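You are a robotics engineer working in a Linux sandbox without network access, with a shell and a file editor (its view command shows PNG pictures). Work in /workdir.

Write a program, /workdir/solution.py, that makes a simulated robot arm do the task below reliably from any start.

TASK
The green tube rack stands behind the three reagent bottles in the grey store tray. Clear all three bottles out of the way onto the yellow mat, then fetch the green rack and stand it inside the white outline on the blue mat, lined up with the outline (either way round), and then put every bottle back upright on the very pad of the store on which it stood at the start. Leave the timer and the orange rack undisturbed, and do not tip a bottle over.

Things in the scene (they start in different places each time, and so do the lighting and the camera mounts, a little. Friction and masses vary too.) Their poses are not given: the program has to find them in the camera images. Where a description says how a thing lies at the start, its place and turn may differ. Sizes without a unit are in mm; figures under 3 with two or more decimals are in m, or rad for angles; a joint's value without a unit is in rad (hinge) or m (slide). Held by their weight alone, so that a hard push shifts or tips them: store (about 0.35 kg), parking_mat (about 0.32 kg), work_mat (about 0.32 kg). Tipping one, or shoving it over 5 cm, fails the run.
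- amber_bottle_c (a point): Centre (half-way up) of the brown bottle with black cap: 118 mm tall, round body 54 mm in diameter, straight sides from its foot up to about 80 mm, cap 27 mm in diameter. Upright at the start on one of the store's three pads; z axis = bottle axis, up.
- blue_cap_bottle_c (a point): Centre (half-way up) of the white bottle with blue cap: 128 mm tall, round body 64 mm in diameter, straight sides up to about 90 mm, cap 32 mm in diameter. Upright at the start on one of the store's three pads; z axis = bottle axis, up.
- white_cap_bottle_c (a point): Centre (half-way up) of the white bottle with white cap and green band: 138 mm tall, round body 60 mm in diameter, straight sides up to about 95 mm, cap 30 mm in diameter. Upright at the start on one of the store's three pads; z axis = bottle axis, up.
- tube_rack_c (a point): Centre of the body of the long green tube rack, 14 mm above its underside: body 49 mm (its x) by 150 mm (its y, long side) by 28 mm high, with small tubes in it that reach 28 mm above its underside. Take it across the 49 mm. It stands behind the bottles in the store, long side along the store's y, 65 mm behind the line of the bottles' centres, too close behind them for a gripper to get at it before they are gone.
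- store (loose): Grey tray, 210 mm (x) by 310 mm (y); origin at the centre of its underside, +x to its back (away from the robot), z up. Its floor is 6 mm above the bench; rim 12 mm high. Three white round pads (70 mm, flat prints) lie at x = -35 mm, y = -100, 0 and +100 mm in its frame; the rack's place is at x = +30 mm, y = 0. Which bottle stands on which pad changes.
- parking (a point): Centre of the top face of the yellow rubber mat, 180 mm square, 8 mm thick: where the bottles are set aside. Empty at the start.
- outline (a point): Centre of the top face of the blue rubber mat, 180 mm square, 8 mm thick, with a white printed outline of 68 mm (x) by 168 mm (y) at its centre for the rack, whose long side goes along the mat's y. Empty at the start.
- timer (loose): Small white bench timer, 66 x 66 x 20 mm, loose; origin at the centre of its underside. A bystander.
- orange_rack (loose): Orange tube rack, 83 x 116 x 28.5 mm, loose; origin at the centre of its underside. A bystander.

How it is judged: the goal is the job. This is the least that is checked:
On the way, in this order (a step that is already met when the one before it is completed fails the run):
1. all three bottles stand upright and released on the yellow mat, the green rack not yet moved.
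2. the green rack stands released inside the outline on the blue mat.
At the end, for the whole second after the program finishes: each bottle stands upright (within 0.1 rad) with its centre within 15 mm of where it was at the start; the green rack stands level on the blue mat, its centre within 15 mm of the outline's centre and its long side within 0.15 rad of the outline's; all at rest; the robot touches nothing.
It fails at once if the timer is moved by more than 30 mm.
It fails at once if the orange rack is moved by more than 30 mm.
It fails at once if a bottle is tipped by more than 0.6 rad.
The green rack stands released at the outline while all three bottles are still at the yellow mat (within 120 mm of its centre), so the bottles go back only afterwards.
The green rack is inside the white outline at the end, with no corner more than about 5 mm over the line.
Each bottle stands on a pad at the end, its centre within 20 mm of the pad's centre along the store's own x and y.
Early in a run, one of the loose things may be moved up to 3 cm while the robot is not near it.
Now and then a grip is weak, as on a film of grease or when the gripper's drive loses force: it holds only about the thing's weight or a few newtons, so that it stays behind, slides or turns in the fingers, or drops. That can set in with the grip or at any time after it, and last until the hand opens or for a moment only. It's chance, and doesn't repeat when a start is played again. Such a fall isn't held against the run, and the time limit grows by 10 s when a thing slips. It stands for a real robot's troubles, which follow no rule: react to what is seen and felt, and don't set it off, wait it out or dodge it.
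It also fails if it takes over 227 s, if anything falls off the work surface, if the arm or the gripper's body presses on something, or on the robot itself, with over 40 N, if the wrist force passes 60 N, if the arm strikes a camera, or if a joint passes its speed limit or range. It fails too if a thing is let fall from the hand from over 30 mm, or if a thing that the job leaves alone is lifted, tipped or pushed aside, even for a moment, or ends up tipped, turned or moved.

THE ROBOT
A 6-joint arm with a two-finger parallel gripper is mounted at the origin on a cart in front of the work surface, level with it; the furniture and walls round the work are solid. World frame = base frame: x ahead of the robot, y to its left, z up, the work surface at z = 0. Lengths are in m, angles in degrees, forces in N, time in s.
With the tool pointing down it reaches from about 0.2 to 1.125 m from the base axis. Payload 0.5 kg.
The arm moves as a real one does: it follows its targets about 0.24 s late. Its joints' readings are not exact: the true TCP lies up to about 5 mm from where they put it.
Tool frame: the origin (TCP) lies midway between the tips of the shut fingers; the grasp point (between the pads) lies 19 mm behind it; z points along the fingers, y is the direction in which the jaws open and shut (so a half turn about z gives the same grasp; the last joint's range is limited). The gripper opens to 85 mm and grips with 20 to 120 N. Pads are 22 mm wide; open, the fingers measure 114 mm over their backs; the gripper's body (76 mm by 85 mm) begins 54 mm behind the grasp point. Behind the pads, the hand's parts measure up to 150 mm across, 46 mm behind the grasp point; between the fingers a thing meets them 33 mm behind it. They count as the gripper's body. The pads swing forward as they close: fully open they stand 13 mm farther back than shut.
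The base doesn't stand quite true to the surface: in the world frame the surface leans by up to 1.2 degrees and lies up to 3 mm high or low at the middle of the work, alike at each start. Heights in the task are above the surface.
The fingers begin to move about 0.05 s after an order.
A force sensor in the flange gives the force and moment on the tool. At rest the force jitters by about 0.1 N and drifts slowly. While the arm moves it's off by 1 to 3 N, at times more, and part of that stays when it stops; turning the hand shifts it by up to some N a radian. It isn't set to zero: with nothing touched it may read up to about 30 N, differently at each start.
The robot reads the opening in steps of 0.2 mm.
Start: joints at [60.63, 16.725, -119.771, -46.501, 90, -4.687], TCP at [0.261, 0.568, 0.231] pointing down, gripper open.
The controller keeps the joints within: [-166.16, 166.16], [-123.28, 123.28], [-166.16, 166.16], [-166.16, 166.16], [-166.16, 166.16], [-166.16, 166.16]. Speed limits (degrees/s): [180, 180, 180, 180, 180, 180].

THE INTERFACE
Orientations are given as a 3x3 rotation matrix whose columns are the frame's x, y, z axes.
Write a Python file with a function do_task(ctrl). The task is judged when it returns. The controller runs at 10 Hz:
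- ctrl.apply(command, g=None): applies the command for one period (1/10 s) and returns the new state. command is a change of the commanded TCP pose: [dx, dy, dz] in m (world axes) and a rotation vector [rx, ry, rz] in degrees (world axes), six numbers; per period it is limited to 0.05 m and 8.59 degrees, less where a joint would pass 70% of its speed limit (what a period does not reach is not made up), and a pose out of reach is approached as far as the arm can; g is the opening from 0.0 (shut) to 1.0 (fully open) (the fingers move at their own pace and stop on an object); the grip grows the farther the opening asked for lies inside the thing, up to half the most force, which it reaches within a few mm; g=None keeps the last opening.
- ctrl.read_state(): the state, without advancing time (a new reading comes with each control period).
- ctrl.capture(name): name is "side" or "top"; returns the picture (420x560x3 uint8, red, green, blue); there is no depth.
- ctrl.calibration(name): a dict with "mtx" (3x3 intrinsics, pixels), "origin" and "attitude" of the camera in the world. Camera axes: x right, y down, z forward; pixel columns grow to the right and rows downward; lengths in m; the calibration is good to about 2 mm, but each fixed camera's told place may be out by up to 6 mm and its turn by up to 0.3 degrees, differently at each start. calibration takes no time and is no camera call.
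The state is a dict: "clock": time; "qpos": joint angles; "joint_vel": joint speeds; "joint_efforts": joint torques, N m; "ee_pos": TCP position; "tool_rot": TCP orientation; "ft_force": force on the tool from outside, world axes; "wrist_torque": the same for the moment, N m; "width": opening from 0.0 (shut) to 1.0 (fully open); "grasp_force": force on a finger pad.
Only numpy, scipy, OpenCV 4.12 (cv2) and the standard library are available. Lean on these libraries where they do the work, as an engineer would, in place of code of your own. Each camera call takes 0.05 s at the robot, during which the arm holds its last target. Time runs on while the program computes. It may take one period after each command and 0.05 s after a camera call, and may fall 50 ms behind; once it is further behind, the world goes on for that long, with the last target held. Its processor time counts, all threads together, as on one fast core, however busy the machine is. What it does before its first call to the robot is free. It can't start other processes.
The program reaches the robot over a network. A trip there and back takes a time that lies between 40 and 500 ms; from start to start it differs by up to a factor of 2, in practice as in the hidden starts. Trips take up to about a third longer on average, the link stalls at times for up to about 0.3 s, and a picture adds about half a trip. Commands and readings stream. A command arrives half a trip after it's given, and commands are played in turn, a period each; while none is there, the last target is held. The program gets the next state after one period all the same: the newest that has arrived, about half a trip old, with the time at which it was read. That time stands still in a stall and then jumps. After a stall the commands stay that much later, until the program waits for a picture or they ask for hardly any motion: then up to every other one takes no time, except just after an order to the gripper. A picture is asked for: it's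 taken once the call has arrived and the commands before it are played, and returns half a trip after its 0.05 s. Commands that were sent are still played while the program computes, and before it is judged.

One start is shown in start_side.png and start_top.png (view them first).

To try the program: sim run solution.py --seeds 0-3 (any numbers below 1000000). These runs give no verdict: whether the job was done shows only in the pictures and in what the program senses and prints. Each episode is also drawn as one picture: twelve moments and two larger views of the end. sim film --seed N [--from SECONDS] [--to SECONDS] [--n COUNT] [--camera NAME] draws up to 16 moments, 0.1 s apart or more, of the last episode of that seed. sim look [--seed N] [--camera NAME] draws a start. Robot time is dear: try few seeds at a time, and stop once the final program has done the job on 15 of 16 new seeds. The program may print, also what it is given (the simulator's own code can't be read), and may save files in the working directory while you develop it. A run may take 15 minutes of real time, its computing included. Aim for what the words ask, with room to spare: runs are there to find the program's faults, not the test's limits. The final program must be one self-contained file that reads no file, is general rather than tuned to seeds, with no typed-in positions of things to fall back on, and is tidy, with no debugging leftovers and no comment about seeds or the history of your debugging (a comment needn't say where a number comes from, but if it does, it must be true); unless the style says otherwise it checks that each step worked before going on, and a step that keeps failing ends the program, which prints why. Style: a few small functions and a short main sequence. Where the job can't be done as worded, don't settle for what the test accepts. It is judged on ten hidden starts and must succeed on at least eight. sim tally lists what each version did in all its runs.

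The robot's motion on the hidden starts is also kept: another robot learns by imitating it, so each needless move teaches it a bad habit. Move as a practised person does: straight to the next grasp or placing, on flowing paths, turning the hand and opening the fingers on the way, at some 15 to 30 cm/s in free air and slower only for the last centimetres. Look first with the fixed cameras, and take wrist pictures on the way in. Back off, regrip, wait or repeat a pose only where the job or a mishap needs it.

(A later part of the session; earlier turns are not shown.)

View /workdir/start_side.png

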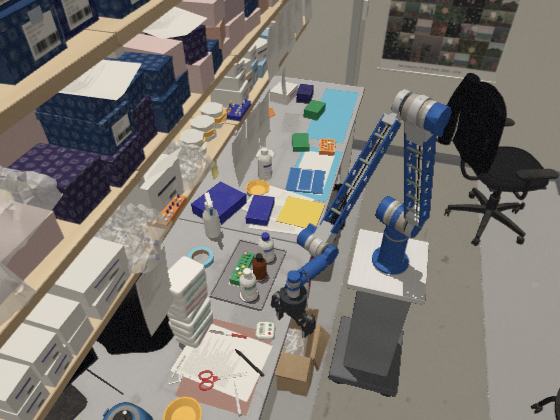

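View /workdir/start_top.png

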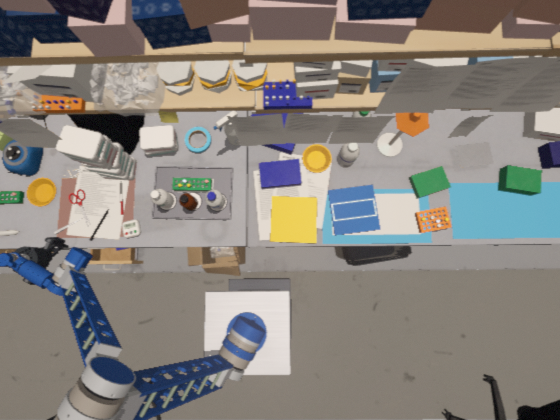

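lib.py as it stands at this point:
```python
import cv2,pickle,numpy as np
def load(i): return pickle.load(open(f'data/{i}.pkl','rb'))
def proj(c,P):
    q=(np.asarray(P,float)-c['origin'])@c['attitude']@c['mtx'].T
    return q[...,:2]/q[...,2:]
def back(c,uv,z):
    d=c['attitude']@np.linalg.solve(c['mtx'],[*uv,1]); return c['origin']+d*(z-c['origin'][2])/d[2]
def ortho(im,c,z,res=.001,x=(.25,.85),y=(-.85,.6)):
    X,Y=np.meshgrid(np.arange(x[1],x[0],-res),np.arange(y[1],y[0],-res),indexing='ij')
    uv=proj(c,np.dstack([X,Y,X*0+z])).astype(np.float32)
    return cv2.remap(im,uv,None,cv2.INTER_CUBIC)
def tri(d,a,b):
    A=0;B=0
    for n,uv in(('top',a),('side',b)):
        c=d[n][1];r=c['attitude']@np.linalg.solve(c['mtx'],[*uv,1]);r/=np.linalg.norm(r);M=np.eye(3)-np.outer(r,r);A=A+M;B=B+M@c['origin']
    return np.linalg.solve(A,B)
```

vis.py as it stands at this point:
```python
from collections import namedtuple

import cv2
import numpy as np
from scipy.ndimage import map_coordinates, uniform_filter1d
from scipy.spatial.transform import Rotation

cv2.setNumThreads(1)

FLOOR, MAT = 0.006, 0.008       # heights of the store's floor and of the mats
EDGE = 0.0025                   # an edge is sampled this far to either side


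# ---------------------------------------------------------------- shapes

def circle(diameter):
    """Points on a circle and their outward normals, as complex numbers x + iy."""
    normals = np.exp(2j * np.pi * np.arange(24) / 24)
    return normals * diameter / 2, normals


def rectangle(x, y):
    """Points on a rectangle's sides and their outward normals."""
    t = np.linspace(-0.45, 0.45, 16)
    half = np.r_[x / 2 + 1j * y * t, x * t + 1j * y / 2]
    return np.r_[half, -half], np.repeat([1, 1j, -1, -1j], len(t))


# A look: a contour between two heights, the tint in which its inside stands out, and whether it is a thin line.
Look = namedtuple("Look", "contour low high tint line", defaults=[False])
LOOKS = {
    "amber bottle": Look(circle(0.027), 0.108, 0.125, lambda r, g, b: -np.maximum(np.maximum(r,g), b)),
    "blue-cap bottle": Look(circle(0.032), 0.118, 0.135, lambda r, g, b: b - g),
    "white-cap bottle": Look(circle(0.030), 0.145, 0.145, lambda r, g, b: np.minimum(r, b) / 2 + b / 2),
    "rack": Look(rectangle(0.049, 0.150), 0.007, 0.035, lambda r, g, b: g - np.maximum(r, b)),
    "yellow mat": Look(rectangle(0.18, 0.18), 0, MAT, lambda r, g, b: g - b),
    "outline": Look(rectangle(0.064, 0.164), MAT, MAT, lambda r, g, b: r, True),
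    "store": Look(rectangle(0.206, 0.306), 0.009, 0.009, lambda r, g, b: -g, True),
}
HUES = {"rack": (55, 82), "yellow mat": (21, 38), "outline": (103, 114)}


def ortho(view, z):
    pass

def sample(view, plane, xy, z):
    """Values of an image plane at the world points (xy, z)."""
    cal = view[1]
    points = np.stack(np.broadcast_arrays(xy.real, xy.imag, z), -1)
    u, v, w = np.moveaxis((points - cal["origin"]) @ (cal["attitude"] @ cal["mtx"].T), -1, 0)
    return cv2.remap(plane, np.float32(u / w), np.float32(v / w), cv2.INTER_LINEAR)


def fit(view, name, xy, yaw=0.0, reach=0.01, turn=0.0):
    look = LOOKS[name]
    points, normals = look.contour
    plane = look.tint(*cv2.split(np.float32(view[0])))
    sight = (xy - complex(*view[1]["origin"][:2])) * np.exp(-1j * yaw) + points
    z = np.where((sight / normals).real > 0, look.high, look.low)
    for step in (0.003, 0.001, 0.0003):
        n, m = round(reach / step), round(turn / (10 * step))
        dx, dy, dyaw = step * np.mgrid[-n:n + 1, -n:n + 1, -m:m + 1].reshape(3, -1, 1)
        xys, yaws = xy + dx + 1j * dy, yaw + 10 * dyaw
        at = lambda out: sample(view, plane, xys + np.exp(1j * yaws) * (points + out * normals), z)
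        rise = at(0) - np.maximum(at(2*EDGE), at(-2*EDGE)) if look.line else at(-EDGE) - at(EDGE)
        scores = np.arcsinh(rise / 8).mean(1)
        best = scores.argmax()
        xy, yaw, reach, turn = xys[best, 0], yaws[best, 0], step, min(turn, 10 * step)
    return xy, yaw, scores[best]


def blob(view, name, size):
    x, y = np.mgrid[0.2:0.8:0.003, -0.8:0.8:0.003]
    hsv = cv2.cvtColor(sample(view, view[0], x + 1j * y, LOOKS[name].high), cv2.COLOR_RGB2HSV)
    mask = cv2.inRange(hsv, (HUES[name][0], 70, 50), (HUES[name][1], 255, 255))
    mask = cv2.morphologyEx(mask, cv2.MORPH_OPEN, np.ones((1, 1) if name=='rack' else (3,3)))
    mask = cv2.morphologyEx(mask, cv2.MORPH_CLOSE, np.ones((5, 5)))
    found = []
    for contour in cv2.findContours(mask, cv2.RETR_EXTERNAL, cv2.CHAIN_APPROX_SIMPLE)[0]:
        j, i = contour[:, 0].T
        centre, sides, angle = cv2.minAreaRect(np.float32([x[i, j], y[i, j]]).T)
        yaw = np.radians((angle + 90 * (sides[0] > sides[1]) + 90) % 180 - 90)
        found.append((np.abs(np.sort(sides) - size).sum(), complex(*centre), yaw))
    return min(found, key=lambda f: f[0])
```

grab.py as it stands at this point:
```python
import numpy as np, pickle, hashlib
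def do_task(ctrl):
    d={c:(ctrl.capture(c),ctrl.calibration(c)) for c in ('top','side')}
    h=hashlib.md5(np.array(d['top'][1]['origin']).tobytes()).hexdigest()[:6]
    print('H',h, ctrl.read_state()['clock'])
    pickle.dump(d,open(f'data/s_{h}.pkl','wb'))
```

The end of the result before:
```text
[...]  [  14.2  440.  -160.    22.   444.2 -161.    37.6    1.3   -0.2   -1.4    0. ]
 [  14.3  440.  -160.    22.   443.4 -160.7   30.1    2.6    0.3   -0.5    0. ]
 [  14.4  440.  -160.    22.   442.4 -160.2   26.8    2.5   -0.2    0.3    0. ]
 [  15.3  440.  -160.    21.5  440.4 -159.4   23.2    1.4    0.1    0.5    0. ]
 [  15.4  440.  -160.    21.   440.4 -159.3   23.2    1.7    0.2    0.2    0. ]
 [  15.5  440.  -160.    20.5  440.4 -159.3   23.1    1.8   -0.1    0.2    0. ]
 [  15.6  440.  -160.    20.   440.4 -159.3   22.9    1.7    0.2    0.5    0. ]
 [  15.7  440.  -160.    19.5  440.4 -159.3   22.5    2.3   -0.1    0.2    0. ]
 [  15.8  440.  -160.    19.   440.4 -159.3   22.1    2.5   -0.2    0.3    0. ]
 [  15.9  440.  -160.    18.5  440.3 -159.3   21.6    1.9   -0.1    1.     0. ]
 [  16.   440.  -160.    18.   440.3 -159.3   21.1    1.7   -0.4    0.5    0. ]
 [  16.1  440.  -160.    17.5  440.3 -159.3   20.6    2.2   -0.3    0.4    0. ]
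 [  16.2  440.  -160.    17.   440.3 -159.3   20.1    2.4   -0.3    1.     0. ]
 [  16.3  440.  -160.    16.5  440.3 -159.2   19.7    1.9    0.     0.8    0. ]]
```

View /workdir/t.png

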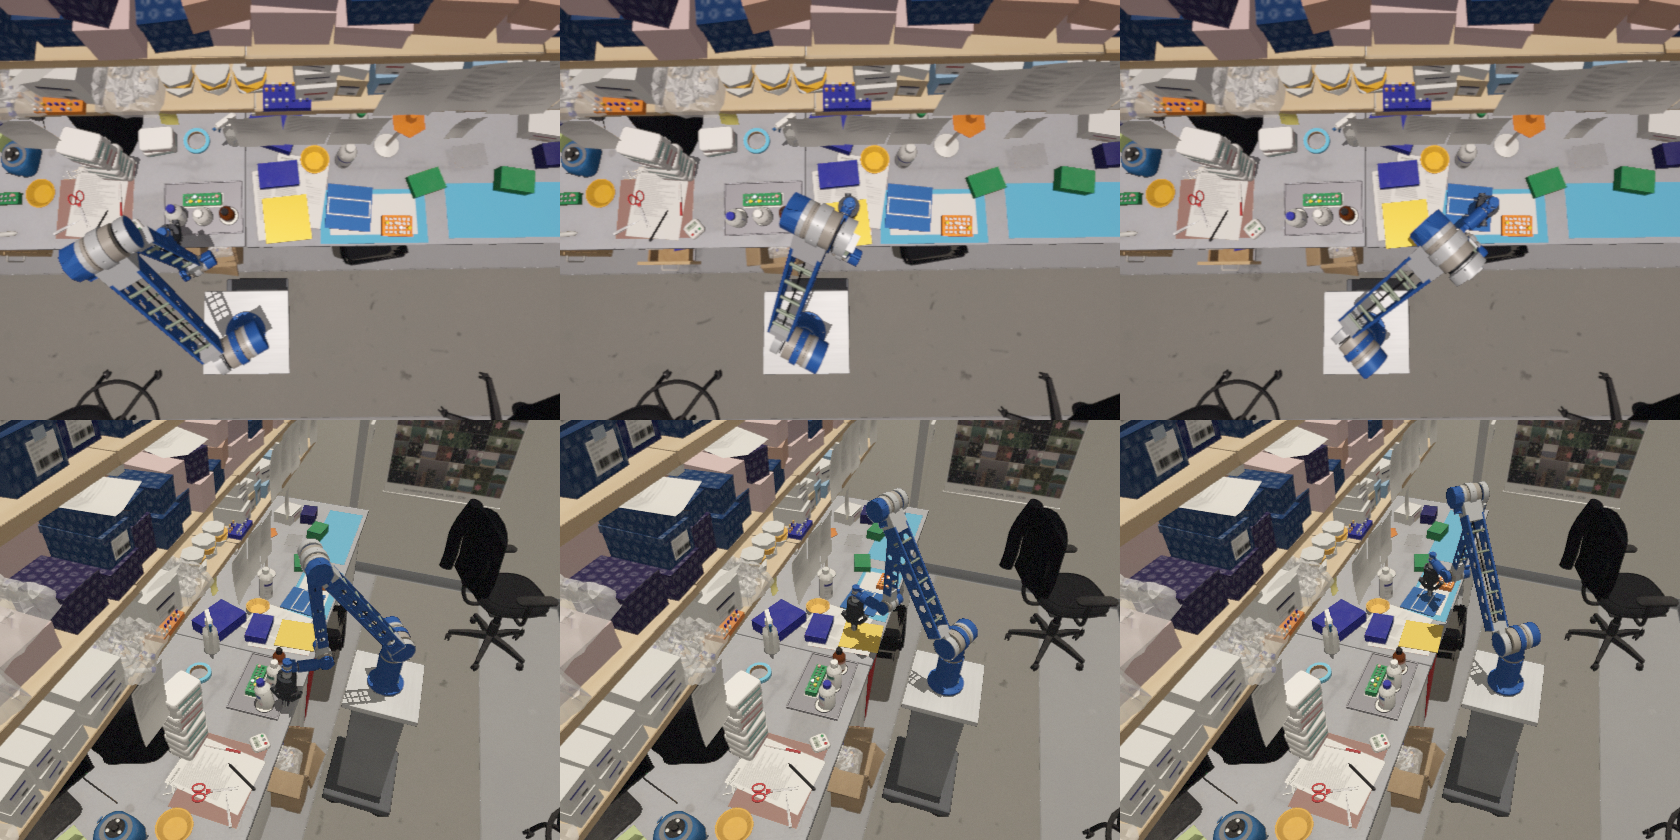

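```bash
cd /workdir; python3 -c "
from lib import *
np.set_printoptions(precision=3,suppress=True,linewidth=200)
L,I=load('probe');print(L[[0,60,145,-20]][:,[4,5,6,11,12,13,14,15,16]])"
cat > solution.py <<'E'
"""Park three bottles on the yellow mat, stand the green rack in its outline, and put the bottles back.

Places on the bench are complex numbers x + iy, as the top camera sees them; heights are above the bench.
Bottles are taken from above by the cap. Pictures are taken while the fingers open or close.
"""
from collections import namedtuple

import cv2
import numpy as np
from scipy.ndimage import uniform_filter1d
from scipy.optimize import linear_sum_assignment
from scipy.spatial import ConvexHull

cv2.setNumThreads(1)

BENCH_Z, BENCH_LEAN = -0.005, -0.005    # the bench's height in the base frame at y = 0, and its slope along y
FLOOR, MAT = 0.006, 0.008               # heights of the store's floor and of the mats
PERIOD, STROKE = 0.1, 0.085
FAST, SLOW, LOWER, CREEP = 0.26, 0.065, 0.035, 0.007
LIFT, CLEARANCE = 0.027, 0.02           # straight rise from a place; room left above things passed over
TRIES = 4

PADS = -0.035 + np.array([-0.1j, 0, 0.1j])                  # in the store, nearest to the mats first
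SLOTS = np.array([-0.04 - 0.045j, 0.04, -0.04 + 0.045j])    # on the yellow mat, farthest from the store first
RACK_IN_STORE = 0.03
RACK_CORNERS = np.array([0.049 + 0.15j, 0.049 - 0.15j, -0.049 + 0.15j, -0.049 - 0.15j]) / 2

# Height, width where it is gripped, depth of the grip below its top, and a footprint made of discs.
Body = namedtuple("Body", "height width depth radius discs", defaults=[np.zeros(1)])
BODIES = {
    "amber bottle": Body(0.118, 0.027, 0.017, 0.027),
    "blue-cap bottle": Body(0.128, 0.032, 0.017, 0.032),
    "white-cap bottle": Body(0.138, 0.030, 0.017, 0.030),
    "rack": Body(0.028, 0.049, 0.022, 0.035, np.array([-0.05j, 0, 0.05j])),
}
BOTTLES = list(BODIES)[:3]
HAND = Body(0, 0, 0, 0.05)
CLUTTER = Body(0.055, 0, 0, 0.05, 0.15 + 1j * np.linspace(-0.1, 0.15, 8))   # kept clear behind the nearer mat


class Failure(Exception):
    """A step of the job cannot be done."""


class Pose(namedtuple("Pose", "xy yaw")):
    def world(self, local):
        return self.xy + local * np.exp(1j * self.yaw)

    def local(self, xy):
        return (xy - self.xy) * np.exp(-1j * self.yaw)

    def shifted(self, local):
        return Pose(self.world(local), self.yaw)


def bench(xy):
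    return BENCH_Z + BENCH_LEAN * np.imag(xy)


# ---------------------------------------------------------------- seeing

def circles(diameter, centres=(0,)):
    """Points on circles and their outward normals."""
    normals = np.exp(2j * np.pi * np.arange(24) / 24)
    return np.add.outer(centres, normals * diameter / 2).ravel(), np.tile(normals, len(centres))


def rectangle(x, y):
    """Points on a rectangle and their outward normals."""
    t = np.linspace(-0.45, 0.45, 16)
    half = np.r_[x / 2 + 1j * y * t, x * t + 1j * y / 2]
    return np.r_[half, -half], np.repeat([1, 1j, -1, -1j], len(t))


# Offsets from a contour at which a thing's tint is high, and those at which it is low.
EDGE = (-0.0025,), (0.0025,)
DISC = (-0.0025, -0.007, -0.012), (0.0025,)
LINE = (0,), (-0.005, 0.005)
Look = namedtuple("Look", "contour low high profile tint least_score")
LOOKS = {
    "amber bottle": Look(circles(0.027), 0.108, 0.125, DISC, lambda r, g, b: -90 * np.log1p(np.max([r, g, b], 0)), 1.4),
    "blue-cap bottle": Look(circles(0.032), 0.118, 0.135, DISC, lambda r, g, b: b - g, 1.6),
    "white-cap bottle": Look(circles(0.030), 0.145, 0.145, DISC, lambda r, g, b: b, 1.3),
    "rack": Look(rectangle(0.049, 0.15), 0.007, 0.035, EDGE, lambda r, g, b: g - np.maximum(r, b), 0.9),
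    "yellow mat": Look(rectangle(0.18, 0.18), 0, MAT, EDGE, lambda r, g, b: g - b, 1.5),
    "outline": Look(rectangle(0.064, 0.164), MAT, MAT, LINE, lambda r, g, b: r, 0.8),
    "store": Look(circles(0.07, PADS), FLOOR, FLOOR, EDGE, lambda r, g, b: b, 0.8),
}


def sample(plane, cal, xy, height):
    """What an image plane shows at the given points."""
    points = np.stack([xy.real, xy.imag, bench(xy) + height], -1)
    u, v, w = np.moveaxis((points - cal["origin"]) @ (cal["attitude"] @ cal["mtx"].T), -1, 0)
    return cv2.remap(plane, np.float32(u / w), np.float32(v / w), cv2.INTER_LINEAR)


def blob(view, name, hues, size):
    """Rough pose of the patch of these hues whose sides come nearest to the size."""
    x, y = np.mgrid[0.2:0.8:0.003, -0.8:0.8:0.003]
    hsv = cv2.cvtColor(sample(*view, x + 1j * y, LOOKS[name].high), cv2.COLOR_RGB2HSV)
    mask = cv2.inRange(hsv, (hues[0], 70, 50), (hues[1], 255, 255))
    mask = cv2.morphologyEx(cv2.medianBlur(mask, 3), cv2.MORPH_CLOSE, np.ones((5, 5)))
    contours = cv2.findContours(mask, cv2.RETR_EXTERNAL, cv2.CHAIN_APPROX_SIMPLE)[0]
    boxes = [cv2.minAreaRect(np.float32([x[i, j], y[i, j]]).T) for j, i in (c[:, 0].T for c in contours)]
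    if not boxes:
        raise Failure(f"nothing has the colour of the {name}")
    centre, sides, angle = min(boxes, key=lambda box: np.abs(np.sort(box[1]) - size).sum())
    return Pose(complex(*centre), wrap(np.radians(angle + 90 * (sides[0] > sides[1])), np.pi))


def wrap(angle, period):
    return (angle + period / 2) % period - period / 2


def fit(view, name, guess, reach, turn=0.0):
    """Slide and turn a thing's silhouette about a guess, coarse to fine. Returns the best score and pose."""
    (points, normals), low, high, (inside, outside), tint, _ = LOOKS[name]
    image, cal = view
    plane = tint(*cv2.split(np.float32(image)))
    sight = points - guess.local(complex(*cal["origin"][:2]))
    height = np.where((sight / normals).real > 0, high, low)
    for step in (0.003, 0.001, 0.0003):
        n, m = round(reach / step), round(turn / (10 * step))
        dx, dy, dyaw = step * np.mgrid[-n:n + 1, -n:n + 1, -m:m + 1].reshape(3, -1, 1)
        poses = Pose(guess.xy + dx + 1j * dy, guess.yaw + 10 * dyaw)
        seen = [sample(plane, cal, poses.world(points + out * normals), height) for out in inside + outside]
        contrast = np.min(seen[:len(inside)], 0) - np.max(seen[len(inside):], 0)
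        scores = np.arcsinh(contrast / 8).mean(1)
        best = scores.argmax()
        guess, reach, turn = Pose(poses.xy[best, 0], poses.yaw[best, 0]), 2 * step, min(turn, 10 * step)
    return scores[best], guess


class Scene(dict):
    """The last known pose of each thing, by name."""

    def __init__(self, ctrl):
        self.ctrl = ctrl
        side, top = self.view("side"), self.view()
        self.find_rack(top)
        self["store"] = self["rack"].shifted(-RACK_IN_STORE)
        xy, yaw = blob(top, "yellow mat", (21, 38), (0.18, 0.18))
        self.find(top, "yellow mat", Pose(xy, wrap(yaw, np.pi / 2)), 0.009, 0.06)
        xy, yaw = blob(top, "outline", (103, 114), (0.18, 0.18))
        ways = [fit(top, "outline", Pose(xy, wrap(yaw + turn, np.pi)), 0.012, 0.06) for turn in (0, np.pi / 2)]
        self.note("outline", *max(ways, key=lambda way: way[0]))

        fits = [[fit(top, name, self["store"].shifted(pad), 0.027) for name in BOTTLES] for pad in PADS]
        self.bottles = []   # in the order of the pads
        for pad, i in zip(*linear_sum_assignment([[-score for score, _ in row] for row in fits])):
            self.note(BOTTLES[i], *fits[pad][i])
            self.bottles.append(BOTTLES[i])

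        # First estimate of the top camera's error: the side camera is as good in x, but much poorer in y.
        gaps = np.array([fit(side, name, self[name], 0.03)[1].xy - self[name].xy for name in BODIES])
        self.offset = 0.5 * np.median(gaps.real) + 0.2j * np.median(gaps.imag)

    def view(self, camera="top"):
        return self.ctrl.capture(camera), self.ctrl.calibration(camera)

    def note(self, name, score, pose):
        if score < LOOKS[name].least_score:
            raise Failure(f"the {name} is not to be seen")
        self[name] = pose

    def find(self, view, name, guess, reach, turn=0.0):
        self.note(name, *fit(view, name, guess, reach, turn))

    def find_rack(self, view):
        self.find(view, "rack", blob(view, "rack", (55, 82), (0.049, 0.15)), 0.012, 0.06)

    def track(self, view, name):
        """Follow a thing that may have shifted. Returns whether it is seen near its last pose."""
        score, pose = fit(view, name, self[name], 0.033, 0 if name in BOTTLES else 0.06)
        seen = score >= LOOKS[name].least_score
        if seen:
            self[name] = pose
        return seen

    def ground(self, xy):
        """Height of what a thing at this place stands on."""
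        for name, x, y, height in (("store", 0.105, 0.155, FLOOR), ("yellow mat", 0.1, 0.1, MAT), ("outline", 0.1, 0.1, MAT)):
            local = self[name].local(xy)
            if abs(local.real) < x and abs(local.imag) < y:
                return height
        return 0.0

    def grip_height(self, name, xy):
        return self.ground(xy) + BODIES[name].height - BODIES[name].depth

    def route(self, start, goal, held=None):
        """Corners of a taut path from just above start to just above goal, over whatever is in between."""
        mover = BODIES.get(held, HAND)
        line = np.linspace(start, goal, 60) + [0, 0, LIFT, 0]
        swept = Pose(line[:, :1] + 1j * line[:, 1:2], line[:, 3:]).world(mover.discs)
        near_mat = min(self["yellow mat"], self["outline"], key=lambda mat: abs(mat.xy - self["store"].xy))
        for body, pose in [(CLUTTER, near_mat)] + [(BODIES[name], self[name]) for name in BODIES if name != held]:
            gap = np.abs(swept[..., None] - pose.world(body.discs)).min((1, 2)) - body.radius - mover.radius
            over = MAT + body.height + CLEARANCE + mover.height - mover.depth
            line[gap < 0.012, 2] = np.maximum(line[gap < 0.012, 2], over)
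        profile = np.r_[np.c_[np.linspace(0, 1, len(line)), line[:, 2]], [[0.5, -1]]]
        return line[np.sort(ConvexHull(profile).vertices)[:-1]]


# ---------------------------------------------------------------- moving

class Arm:
    """The hand, pointing down. Its waypoints are [x, y, height, direction of the jaws] in the scene's terms."""

    def __init__(self, ctrl, scene):
        self.ctrl, self.scene, self.state = ctrl, scene, ctrl.read_state()
        jaws = self.state["tool_rot"][:, 1]
        self.target = np.r_[self.state["ee_pos"], np.arctan2(jaws[1], jaws[0])]
        self.forces = [self.state["ft_force"][2]]

    def correction(self, y):
        """What to add to a waypoint to have it in the base frame."""
        return np.array([self.scene.offset.real, self.scene.offset.imag, bench(1j * y), 0])

    def here(self):
        return self.target - self.correction(self.target[1])

    def width(self):
        return self.state["width"] * STROKE

    def push(self):
        """Upward force on the hand, over what it was a little earlier."""
        return self.forces[-1] - np.median(self.forces[-15:])

    def step(self, target=None, opening=None):
        change = np.zeros(4) if target is None else target - self.target
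        self.target = self.target + change
        g = None if opening is None else min(opening / STROKE, 1.0)
        self.state = self.ctrl.apply([*change[:3], 0, 0, np.degrees(change[3])], g)
        self.forces.append(self.state["ft_force"][2])

    def move(self, legs, opening=None, stop=lambda: False):
        """Run through (waypoint, speed) legs with rounded corners. Returns False if stopped on the way."""
        points = np.array([self.target] + [point + self.correction(point[1]) for point, _ in legs])
        lengths = np.linalg.norm(np.diff(points, axis=0) * [1, 1, 1, 0.25], axis=1)
        times = np.r_[0, np.cumsum(lengths / [speed for _, speed in legs])]
        ticks = np.arange(-PERIOD, times[-1] + 3 * PERIOD, PERIOD)
        path = np.column_stack([np.interp(ticks, times, column) for column in points.T])
        for target in uniform_filter1d(path, 5, axis=0, mode="nearest"):
            self.step(target, opening)
            if stop():
                return False
        return True

    def legs_to(self, goal, held=None):
        """Rise gently, then travel to just above the goal."""
        start, up = self.here(), np.array([0, 0, LIFT, 0])
        return [(start + up, SLOW if held else 2 * SLOW)] + [(p, FAST) for p in [*self.scene.route(start, goal, held), goal + up]]

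    def fingers(self, opening, done, meanwhile):
        """Open or close, and use the wait for something else."""
        self.step(opening=opening)
        meanwhile()
        for _ in range(15):
            self.step()
            if done():
                break


def pick(arm, scene, name, look):
    """Reach for a thing and close on it. Returns whether it is in the fingers."""
    body, (xy, yaw) = BODIES[name], scene[name]
    goal = np.array([xy.real, xy.imag, scene.grip_height(name, xy), yaw])
    if not arm.move(arm.legs_to(goal) + [(goal, SLOW)], body.width + 0.036, lambda: arm.push() > 10):
        return False
    arm.step()
    arm.fingers(body.width - 0.008, lambda: arm.state["grasp_force"] > 15, look)
    return abs(arm.width() - body.width) < 0.005


def place(arm, scene, name, pose, look):
    """Carry the held thing to a pose, lower it until it touches and let go. Returns False if it is lost."""
    body = BODIES[name]
    goal = np.array([pose.xy.real, pose.xy.imag, scene.grip_height(name, pose.xy), pose.yaw])
    legs = arm.legs_to(goal, name) + [(goal + [0, 0, 0.002, 0], LOWER), (goal - [0, 0, 0.016, 0], CREEP)]

    def lost():
        return arm.width() < body.width - 0.006

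    def touched():
        return arm.push() > (4 if np.linalg.norm(arm.here() - goal) < 0.017 else 15)

    arrived = arm.move(legs, stop=lambda: lost() or touched())
    x, y, z = arm.state["ee_pos"]
    scene[name] = Pose(x + 1j * y - scene.offset, arm.target[3])
    if lost():
        return False
    if arrived or abs(scene[name].xy - pose.xy) > 0.03:
        raise Failure(f"the {name} did not touch down where it should")
    arm.step(np.r_[arm.target[:2], z, arm.target[3]])
    arm.fingers(body.width + 0.03, lambda: arm.width() > body.width + 0.004, look)
    return True


def search(arm, scene, name):
    """After a mishap, draw the hand out of the top camera's way and find the thing again."""
    xy, yaw = scene[name]
    aside = np.array([max(xy.real - 0.1, 0.35), xy.imag + 0.2, 0.16, yaw])
    arm.move(arm.legs_to(aside), BODIES[name].width + 0.036)
    if name == "rack":
        scene.find_rack(scene.view())
    else:
        scene.find(scene.view(), name, scene[name], 0.1)


def transfer(arm, scene, name, goal, at_grip, at_release):
    """Bring a thing to goal(), taking it again if it is missed or slips."""
    for _ in range(TRIES):
        if pick(arm, scene, name, at_grip) and place(arm, scene, name, goal(), at_release):
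            return
        print(f"The {name} is not in the fingers: looking for it.")
        search(arm, scene, name)
    raise Failure(f"the {name} could not be held in {TRIES} tries")


def do_task(ctrl):
    scene = Scene(ctrl)
    arm = Arm(ctrl, scene)
    homes = {n: scene[n] for n in scene.bottles}
    def look():
        v = scene.view()
        for n in LOOKS:
            s, p = fit(v, n, scene[n], .021, 0 if n in BOTTLES else .03)
            d = (p.xy - scene[n].xy) * 1e3
            print(f"{n[:4]} {s:.2f} ({d.real:.1f},{d.imag:.1f},{np.degrees(p.yaw-scene[n].yaw):.1f})", end=" ")
        print()
    print(scene.offset)
    for n, slot in zip(scene.bottles, SLOTS):
        transfer(arm, scene, n, lambda: scene["yellow mat"].shifted(slot), look, look)
    transfer(arm, scene, "rack", lambda: scene["outline"], look, look)
    for n in scene.bottles[::-1]:
        transfer(arm, scene, n, lambda: homes[n], look, look)
    arm.move([(arm.here() + [0, 0, .06, 0], 2*SLOW)])
E
cat > tail.py <<'E'

_do=do_task
def do_task(ctrl):
    import pickle,hashlib
    L=[];I=[]
    class P:
        def apply(s,c,g=None):
            st=ctrl.apply(c,g);L.append(np.r_[st['clock'],np.array(c[:3])*1e3,st['ee_pos']*1e3,st['ft_force'],st['width']*85,st['grasp_force'],-1 if g is None else g*85,st['qpos'][5],st['wrist_torque']]);return st
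        def capture(s,n):
            im=ctrl.capture(n);I.append((n,len(L),im,ctrl.calibration(n)));return im
        def __getattr__(s,k): return getattr(ctrl,k)
    try: _do(P())
    finally:
        for _ in range(3): ctrl.apply([0]*6)
        P().capture('side');P().capture('top')
        h=hashlib.md5(np.array(ctrl.calibration('top')['origin']).tobytes()).hexdigest()[:6]
        pickle.dump((np.array(L),I),open(f'data/s_{h}.pkl','wb'));print('H',h)
E
cat > run.sh <<'E'
cat solution.py tail.py > dbg.py
sim run dbg.py --seeds $1 | awk '/^seed [0-9]+:/{s=$2+0} /^ +H /{system("mv data/s_"$2".pkl data/r"s".pkl");next} {print}'
E
bash run.sh 0-1
```

```text
[[   0.261    0.567    0.23    60.629   16.771 -119.843  -46.471   90.001   -4.688]
 [   0.35     0.251    0.006   28.712   39.818 -149.728  -99.63    90.144  -61.294]
 [   0.44    -0.159    0.022  -26.212   36.13  -145.072  -91.142   90.137 -116.215]
 [   0.44    -0.429    0.011  -49.07    40.052 -126.385  -76.292   90.108 -139.075]]
seed 0: ran (69.64 s, 1.48 s of it while the program computed)
  peaks (forces smoothed over 0.04 s; joint_speed as a share of its limit): {'wrist_N': 29.15, 'joint_speed': 0.23}
  printed:
    (-0.006425+0.002729999999999998j)
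    ambe 2.34 (0.0,0.0,0.0) blue 2.52 (0.0,-0.3,0.0) whit 1.03 (-18.0,-13.7,0.0) rack 1.23 (-2.6,-1.0,-2.6) yell 2.98 (9.7,13.0,-0.7) outl 2.29 (0.0,0.0,0.0) stor 0.71 (-2.3,-3.0,-0.6) 
    ambe 2.34 (0.0,-0.3,0.0) blue 2.55 (0.0,0.0,0.0) whit 1.76 (3.4,25.3,0.0) rack 1.99 (0.0,0.3,0.0) yell 2.52 (9.7,12.6,-0.2) outl 2.29 (0.0,0.0,0.0) stor 1.34 (-2.3,-0.6,-0.7) 
    ambe 2.34 (0.0,-0.3,0.0) blue 1.03 (-6.6,-10.7,0.0) whit 1.76 (-5.0,-4.7,0.0) rack 1.46 (0.3,3.0,-1.5) yell 2.72 (9.7,12.6,-0.2) outl 2.29 (0.0,0.0,0.0) stor 1.14 (-1.7,-2.0,-1.0) 
    ambe 2.34 (0.0,0.0,0.0) blue 1.11 (11.7,-11.3,0.0) whit 1.75 (-5.0,-4.7,0.0) rack 2.00 (-0.3,0.0,-0.2) yell 1.67 (9.0,11.0,-1.1) outl 2.27 (0.0,0.0,0.0) stor 1.96 (-2.3,-0.6,-0.7) 
    ambe 2.00 (-1.3,3.0,0.0) blue 2.85 (-3.0,-8.7,0.0) whit 1.76 (-5.0,-4.7,0.0) rack 1.94 (-0.3,0.0,0.2) yell 2.71 (9.7,12.6,-0.2) outl 2.28 (0.0,0.0,0.0) stor 1.74 (-2.6,-0.7,-0.7) 
    ambe 1.29 (22.7,0.3,0.0) blue 2.78 (-2.7,-8.4,0.0) whit 1.80 (-4.7,-4.4,0.0) rack 1.99 (-0.3,0.0,-0.2) yell 2.20 (9.7,12.0,-0.2) outl 2.28 (0.0,0.0,0.0) stor 2.64 (-2.3,-1.0,-1.0) 
    ambe 2.40 (-2.7,-4.0,0.0) blue 2.85 (-3.0,-8.7,0.0) whit 1.75 (-5.0,-4.7,0.0) rack 1.29 (-2.0,1.0,1.3) yell 2.72 (9.7,12.6,-0.2) outl 2.23 (0.0,0.0,-0.2) stor 0.74 (-5.0,4.3,1.7) 
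    ambe 2.42 (-2.7,-4.0,0.0) blue 2.84 (-3.0,-8.7,0.0) whit 1.75 (-5.0,-4.7,0.0) rack 0.61 (-5.3,-5.3,1.9) yell 2.71 (9.7,12.6,-0.2) outl -0.38 (9.3,-16.7,-4.0) stor 2.28 (-2.0,-0.7,-0.7) 
    ambe 1.29 (29.1,-4.6,0.0) blue 2.74 (-1.6,-9.0,0.0) whit 1.83 (-4.7,-4.6,0.0) rack 2.59 (3.3,-4.7,-0.2) yell 2.12 (9.7,12.0,-0.2) outl 1.54 (0.0,0.3,0.0) stor 2.63 (-2.0,-1.0,-0.9) 
    ambe 1.60 (3.3,5.3,0.0) blue 2.85 (-3.0,-8.7,0.0) whit 1.74 (-5.0,-4.7,0.0) rack 2.60 (3.3,-5.0,-0.2) yell 2.72 (9.7,12.6,-0.2) outl 1.54 (0.0,0.3,0.0) stor 1.77 (-1.7,-1.7,-1.7) 
    ambe 2.34 (2.3,-0.7,0.0) blue 1.12 (14.0,-11.0,0.0) whit 1.75 (-5.0,-4.7,0.0) rack 2.59 (3.3,-5.0,-0.2) yell 1.68 (9.6,11.6,-0.6) outl 1.51 (0.0,0.3,0.0) stor 1.92 (-1.7,-1.0,-1.5) 
    ambe 2.34 (2.3,-0.6,0.0) blue 0.95 (-4.3,-14.0,0.0) whit 1.76 (-5.0,-4.7,0.0) rack 2.60 (3.6,-4.7,-0.2) yell 2.71 (9.7,12.6,-0.2) outl 1.55 (0.0,0.0,0.2) stor 1.27 (-1.3,-2.0,-1.7) 
    ambe 2.37 (2.7,-0.7,0.0) blue 2.55 (2.7,-1.3,0.0) whit 1.60 (4.0,26.4,0.0) rack 2.60 (3.6,-4.7,-0.2) yell 2.51 (9.3,13.0,-0.9) outl 1.54 (0.0,0.3,0.0) stor 1.40 (-1.7,-1.0,-1.5) 
    ambe 2.35 (2.6,-1.0,0.0) blue 2.52 (2.7,-1.3,0.0) whit 1.03 (-15.0,-17.3,0.0) rack 2.60 (3.4,-5.0,-0.2) yell 2.97 (9.7,13.0,-0.7) outl 1.54 (0.0,0.0,0.0) stor 0.80 (-1.7,-1.7,-1.5) 
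seed 1: ran (61.64 s, 1.38 s of it while the program computed)
  peaks (forces smoothed over 0.04 s; joint_speed as a share of its limit): {'wrist_N': 24.14, 'joint_speed': 0.26}
  printed:
    (0.0004250000000000087-0.001630000000000001j)
    ambe 1.86 (-12.7,3.0,0.0) blue 2.50 (0.0,0.0,0.0) whit 2.47 (2.3,-1.9,0.0) rack 1.16 (3.0,-1.6,3.4) yell 2.94 (0.0,0.0,0.0) outl 2.01 (0.0,0.0,0.0) stor 0.95 (-1.3,-3.0,-0.2) 
    ambe 1.31 (-19.4,-18.9,0.0) blue 2.50 (0.0,0.0,0.0) whit 2.34 (0.0,-0.3,0.0) rack 2.10 (0.0,0.0,0.0) yell 2.27 (-9.3,-19.0,0.2) outl 2.00 (0.0,0.0,0.0) stor 1.41 (-0.7,-1.0,-0.2) 
    ambe 2.10 (-2.7,-1.3,0.0) blue 2.50 (0.0,0.0,0.0) whit 1.75 (8.0,-9.7,0.0) rack 1.58 (2.3,2.3,-3.6) yell 2.99 (-9.0,-18.4,0.2) outl 2.01 (0.0,0.0,0.0) stor 1.28 (-0.3,-0.7,-0.9) 
    ambe 2.14 (-2.4,-1.3,0.0) blue 2.49 (0.0,0.0,0.0) whit 1.21 (-12.6,11.0,0.0) rack 2.11 (-0.3,0.0,0.3) yell 1.62 (-9.0,-18.3,0.6) outl 2.00 (0.0,0.0,0.0) stor 2.05 (-1.0,-1.7,-0.2) 
    ambe 2.12 (-2.6,-1.4,0.0) blue 2.17 (0.0,0.0,0.0) whit 2.13 (-2.7,-3.4,0.0) rack 2.12 (-0.3,0.3,0.3) yell 2.81 (-8.7,-18.7,0.2) outl 2.01 (0.0,0.0,0.0) stor 1.96 (-1.3,-2.0,-0.2) 
    ambe 2.13 (-2.7,-1.3,0.0) blue 1.07 (26.3,-13.7,0.0) whit 2.12 (-2.7,-3.4,0.0) rack 2.11 (-0.3,0.0,-0.2) yell 2.19 (-8.4,-18.3,0.0) outl 2.00 (0.0,0.0,0.0) stor 2.53 (-1.0,-1.6,-0.2) 
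    ambe 2.07 (-2.6,-1.4,0.0) blue 2.72 (-2.3,-4.0,0.0) whit 2.13 (-2.7,-3.4,0.0) rack 1.39 (-3.4,1.3,4.0) yell 2.66 (-8.7,-18.3,0.2) outl 2.01 (0.0,0.0,0.0) stor 1.10 (-2.3,1.0,-0.4) 
    ambe 0.89 (5.7,15.0,0.0) blue 2.70 (-2.3,-4.0,0.0) whit 2.13 (-2.7,-3.3,0.0) rack 1.09 (-6.4,-7.0,-4.0) yell 1.64 (-9.3,-18.7,-0.2) outl 0.50 (-0.4,0.6,-0.1) stor 2.50 (-1.3,-1.6,-0.2) 
    ambe 2.12 (-2.7,-1.3,0.0) blue 0.68 (9.0,13.3,0.0) whit 2.13 (-2.7,-3.3,0.0) rack 2.09 (-1.6,-6.3,-0.6) yell 2.20 (-8.7,-18.3,0.2) outl 1.38 (-0.3,0.6,-0.2) stor 2.50 (-1.3,-1.6,-0.2) 
    ambe 2.13 (-2.4,-1.3,0.0) blue 2.07 (3.0,-1.0,0.0) whit 2.12 (-2.7,-3.3,0.0) rack 2.10 (-1.6,-5.7,-0.6) yell 2.80 (-8.7,-18.7,0.2) outl 1.39 (-0.3,0.6,0.0) stor 1.95 (-1.7,-1.4,0.3) 
    ambe 2.15 (-2.6,-1.4,0.0) blue 2.49 (2.3,-0.7,0.0) whit 1.18 (-5.0,19.0,0.0) rack 2.09 (-1.6,-6.3,-0.6) yell 1.62 (-9.3,-18.3,0.6) outl 1.38 (-0.3,0.6,-0.2) stor 2.03 (-1.6,-1.7,0.0) 
    ambe 2.14 (-2.7,-1.3,0.0) blue 2.49 (2.3,-0.7,0.0) whit 1.40 (-15.9,-29.1,0.0) rack 2.10 (-1.6,-6.3,-0.6) yell 2.98 (-9.0,-18.4,0.2) outl 1.38 (-0.3,0.6,-0.2) stor 1.26 (-0.7,-1.0,-0.2) 
    ambe 1.42 (-15.7,-22.3,0.0) blue 2.49 (2.3,-0.7,0.0) whit 2.12 (-0.4,-0.7,0.0) rack 2.09 (-1.6,-6.3,-0.6) yell 2.30 (-9.3,-19.0,0.2) outl 1.39 (-0.3,0.6,-0.2) stor 1.39 (-1.0,-1.0,0.2) 
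    ambe 1.81 (-13.0,1.7,0.0) blue 2.49 (2.3,-0.7,0.0) whit 2.21 (-0.3,-1.4,0.0) rack 2.09 (-1.6,-6.3,-0.6) yell 2.98 (-9.0,-18.4,0.2) outl 1.39 (-0.3,0.6,0.0) stor 0.96 (-1.6,-3.0,0.0) 
seed 0 drawn, picture: /workdir/pics/film_19_0.png
seed 1 drawn, picture: /workdir/pics/film_19_1.png
2 run
```

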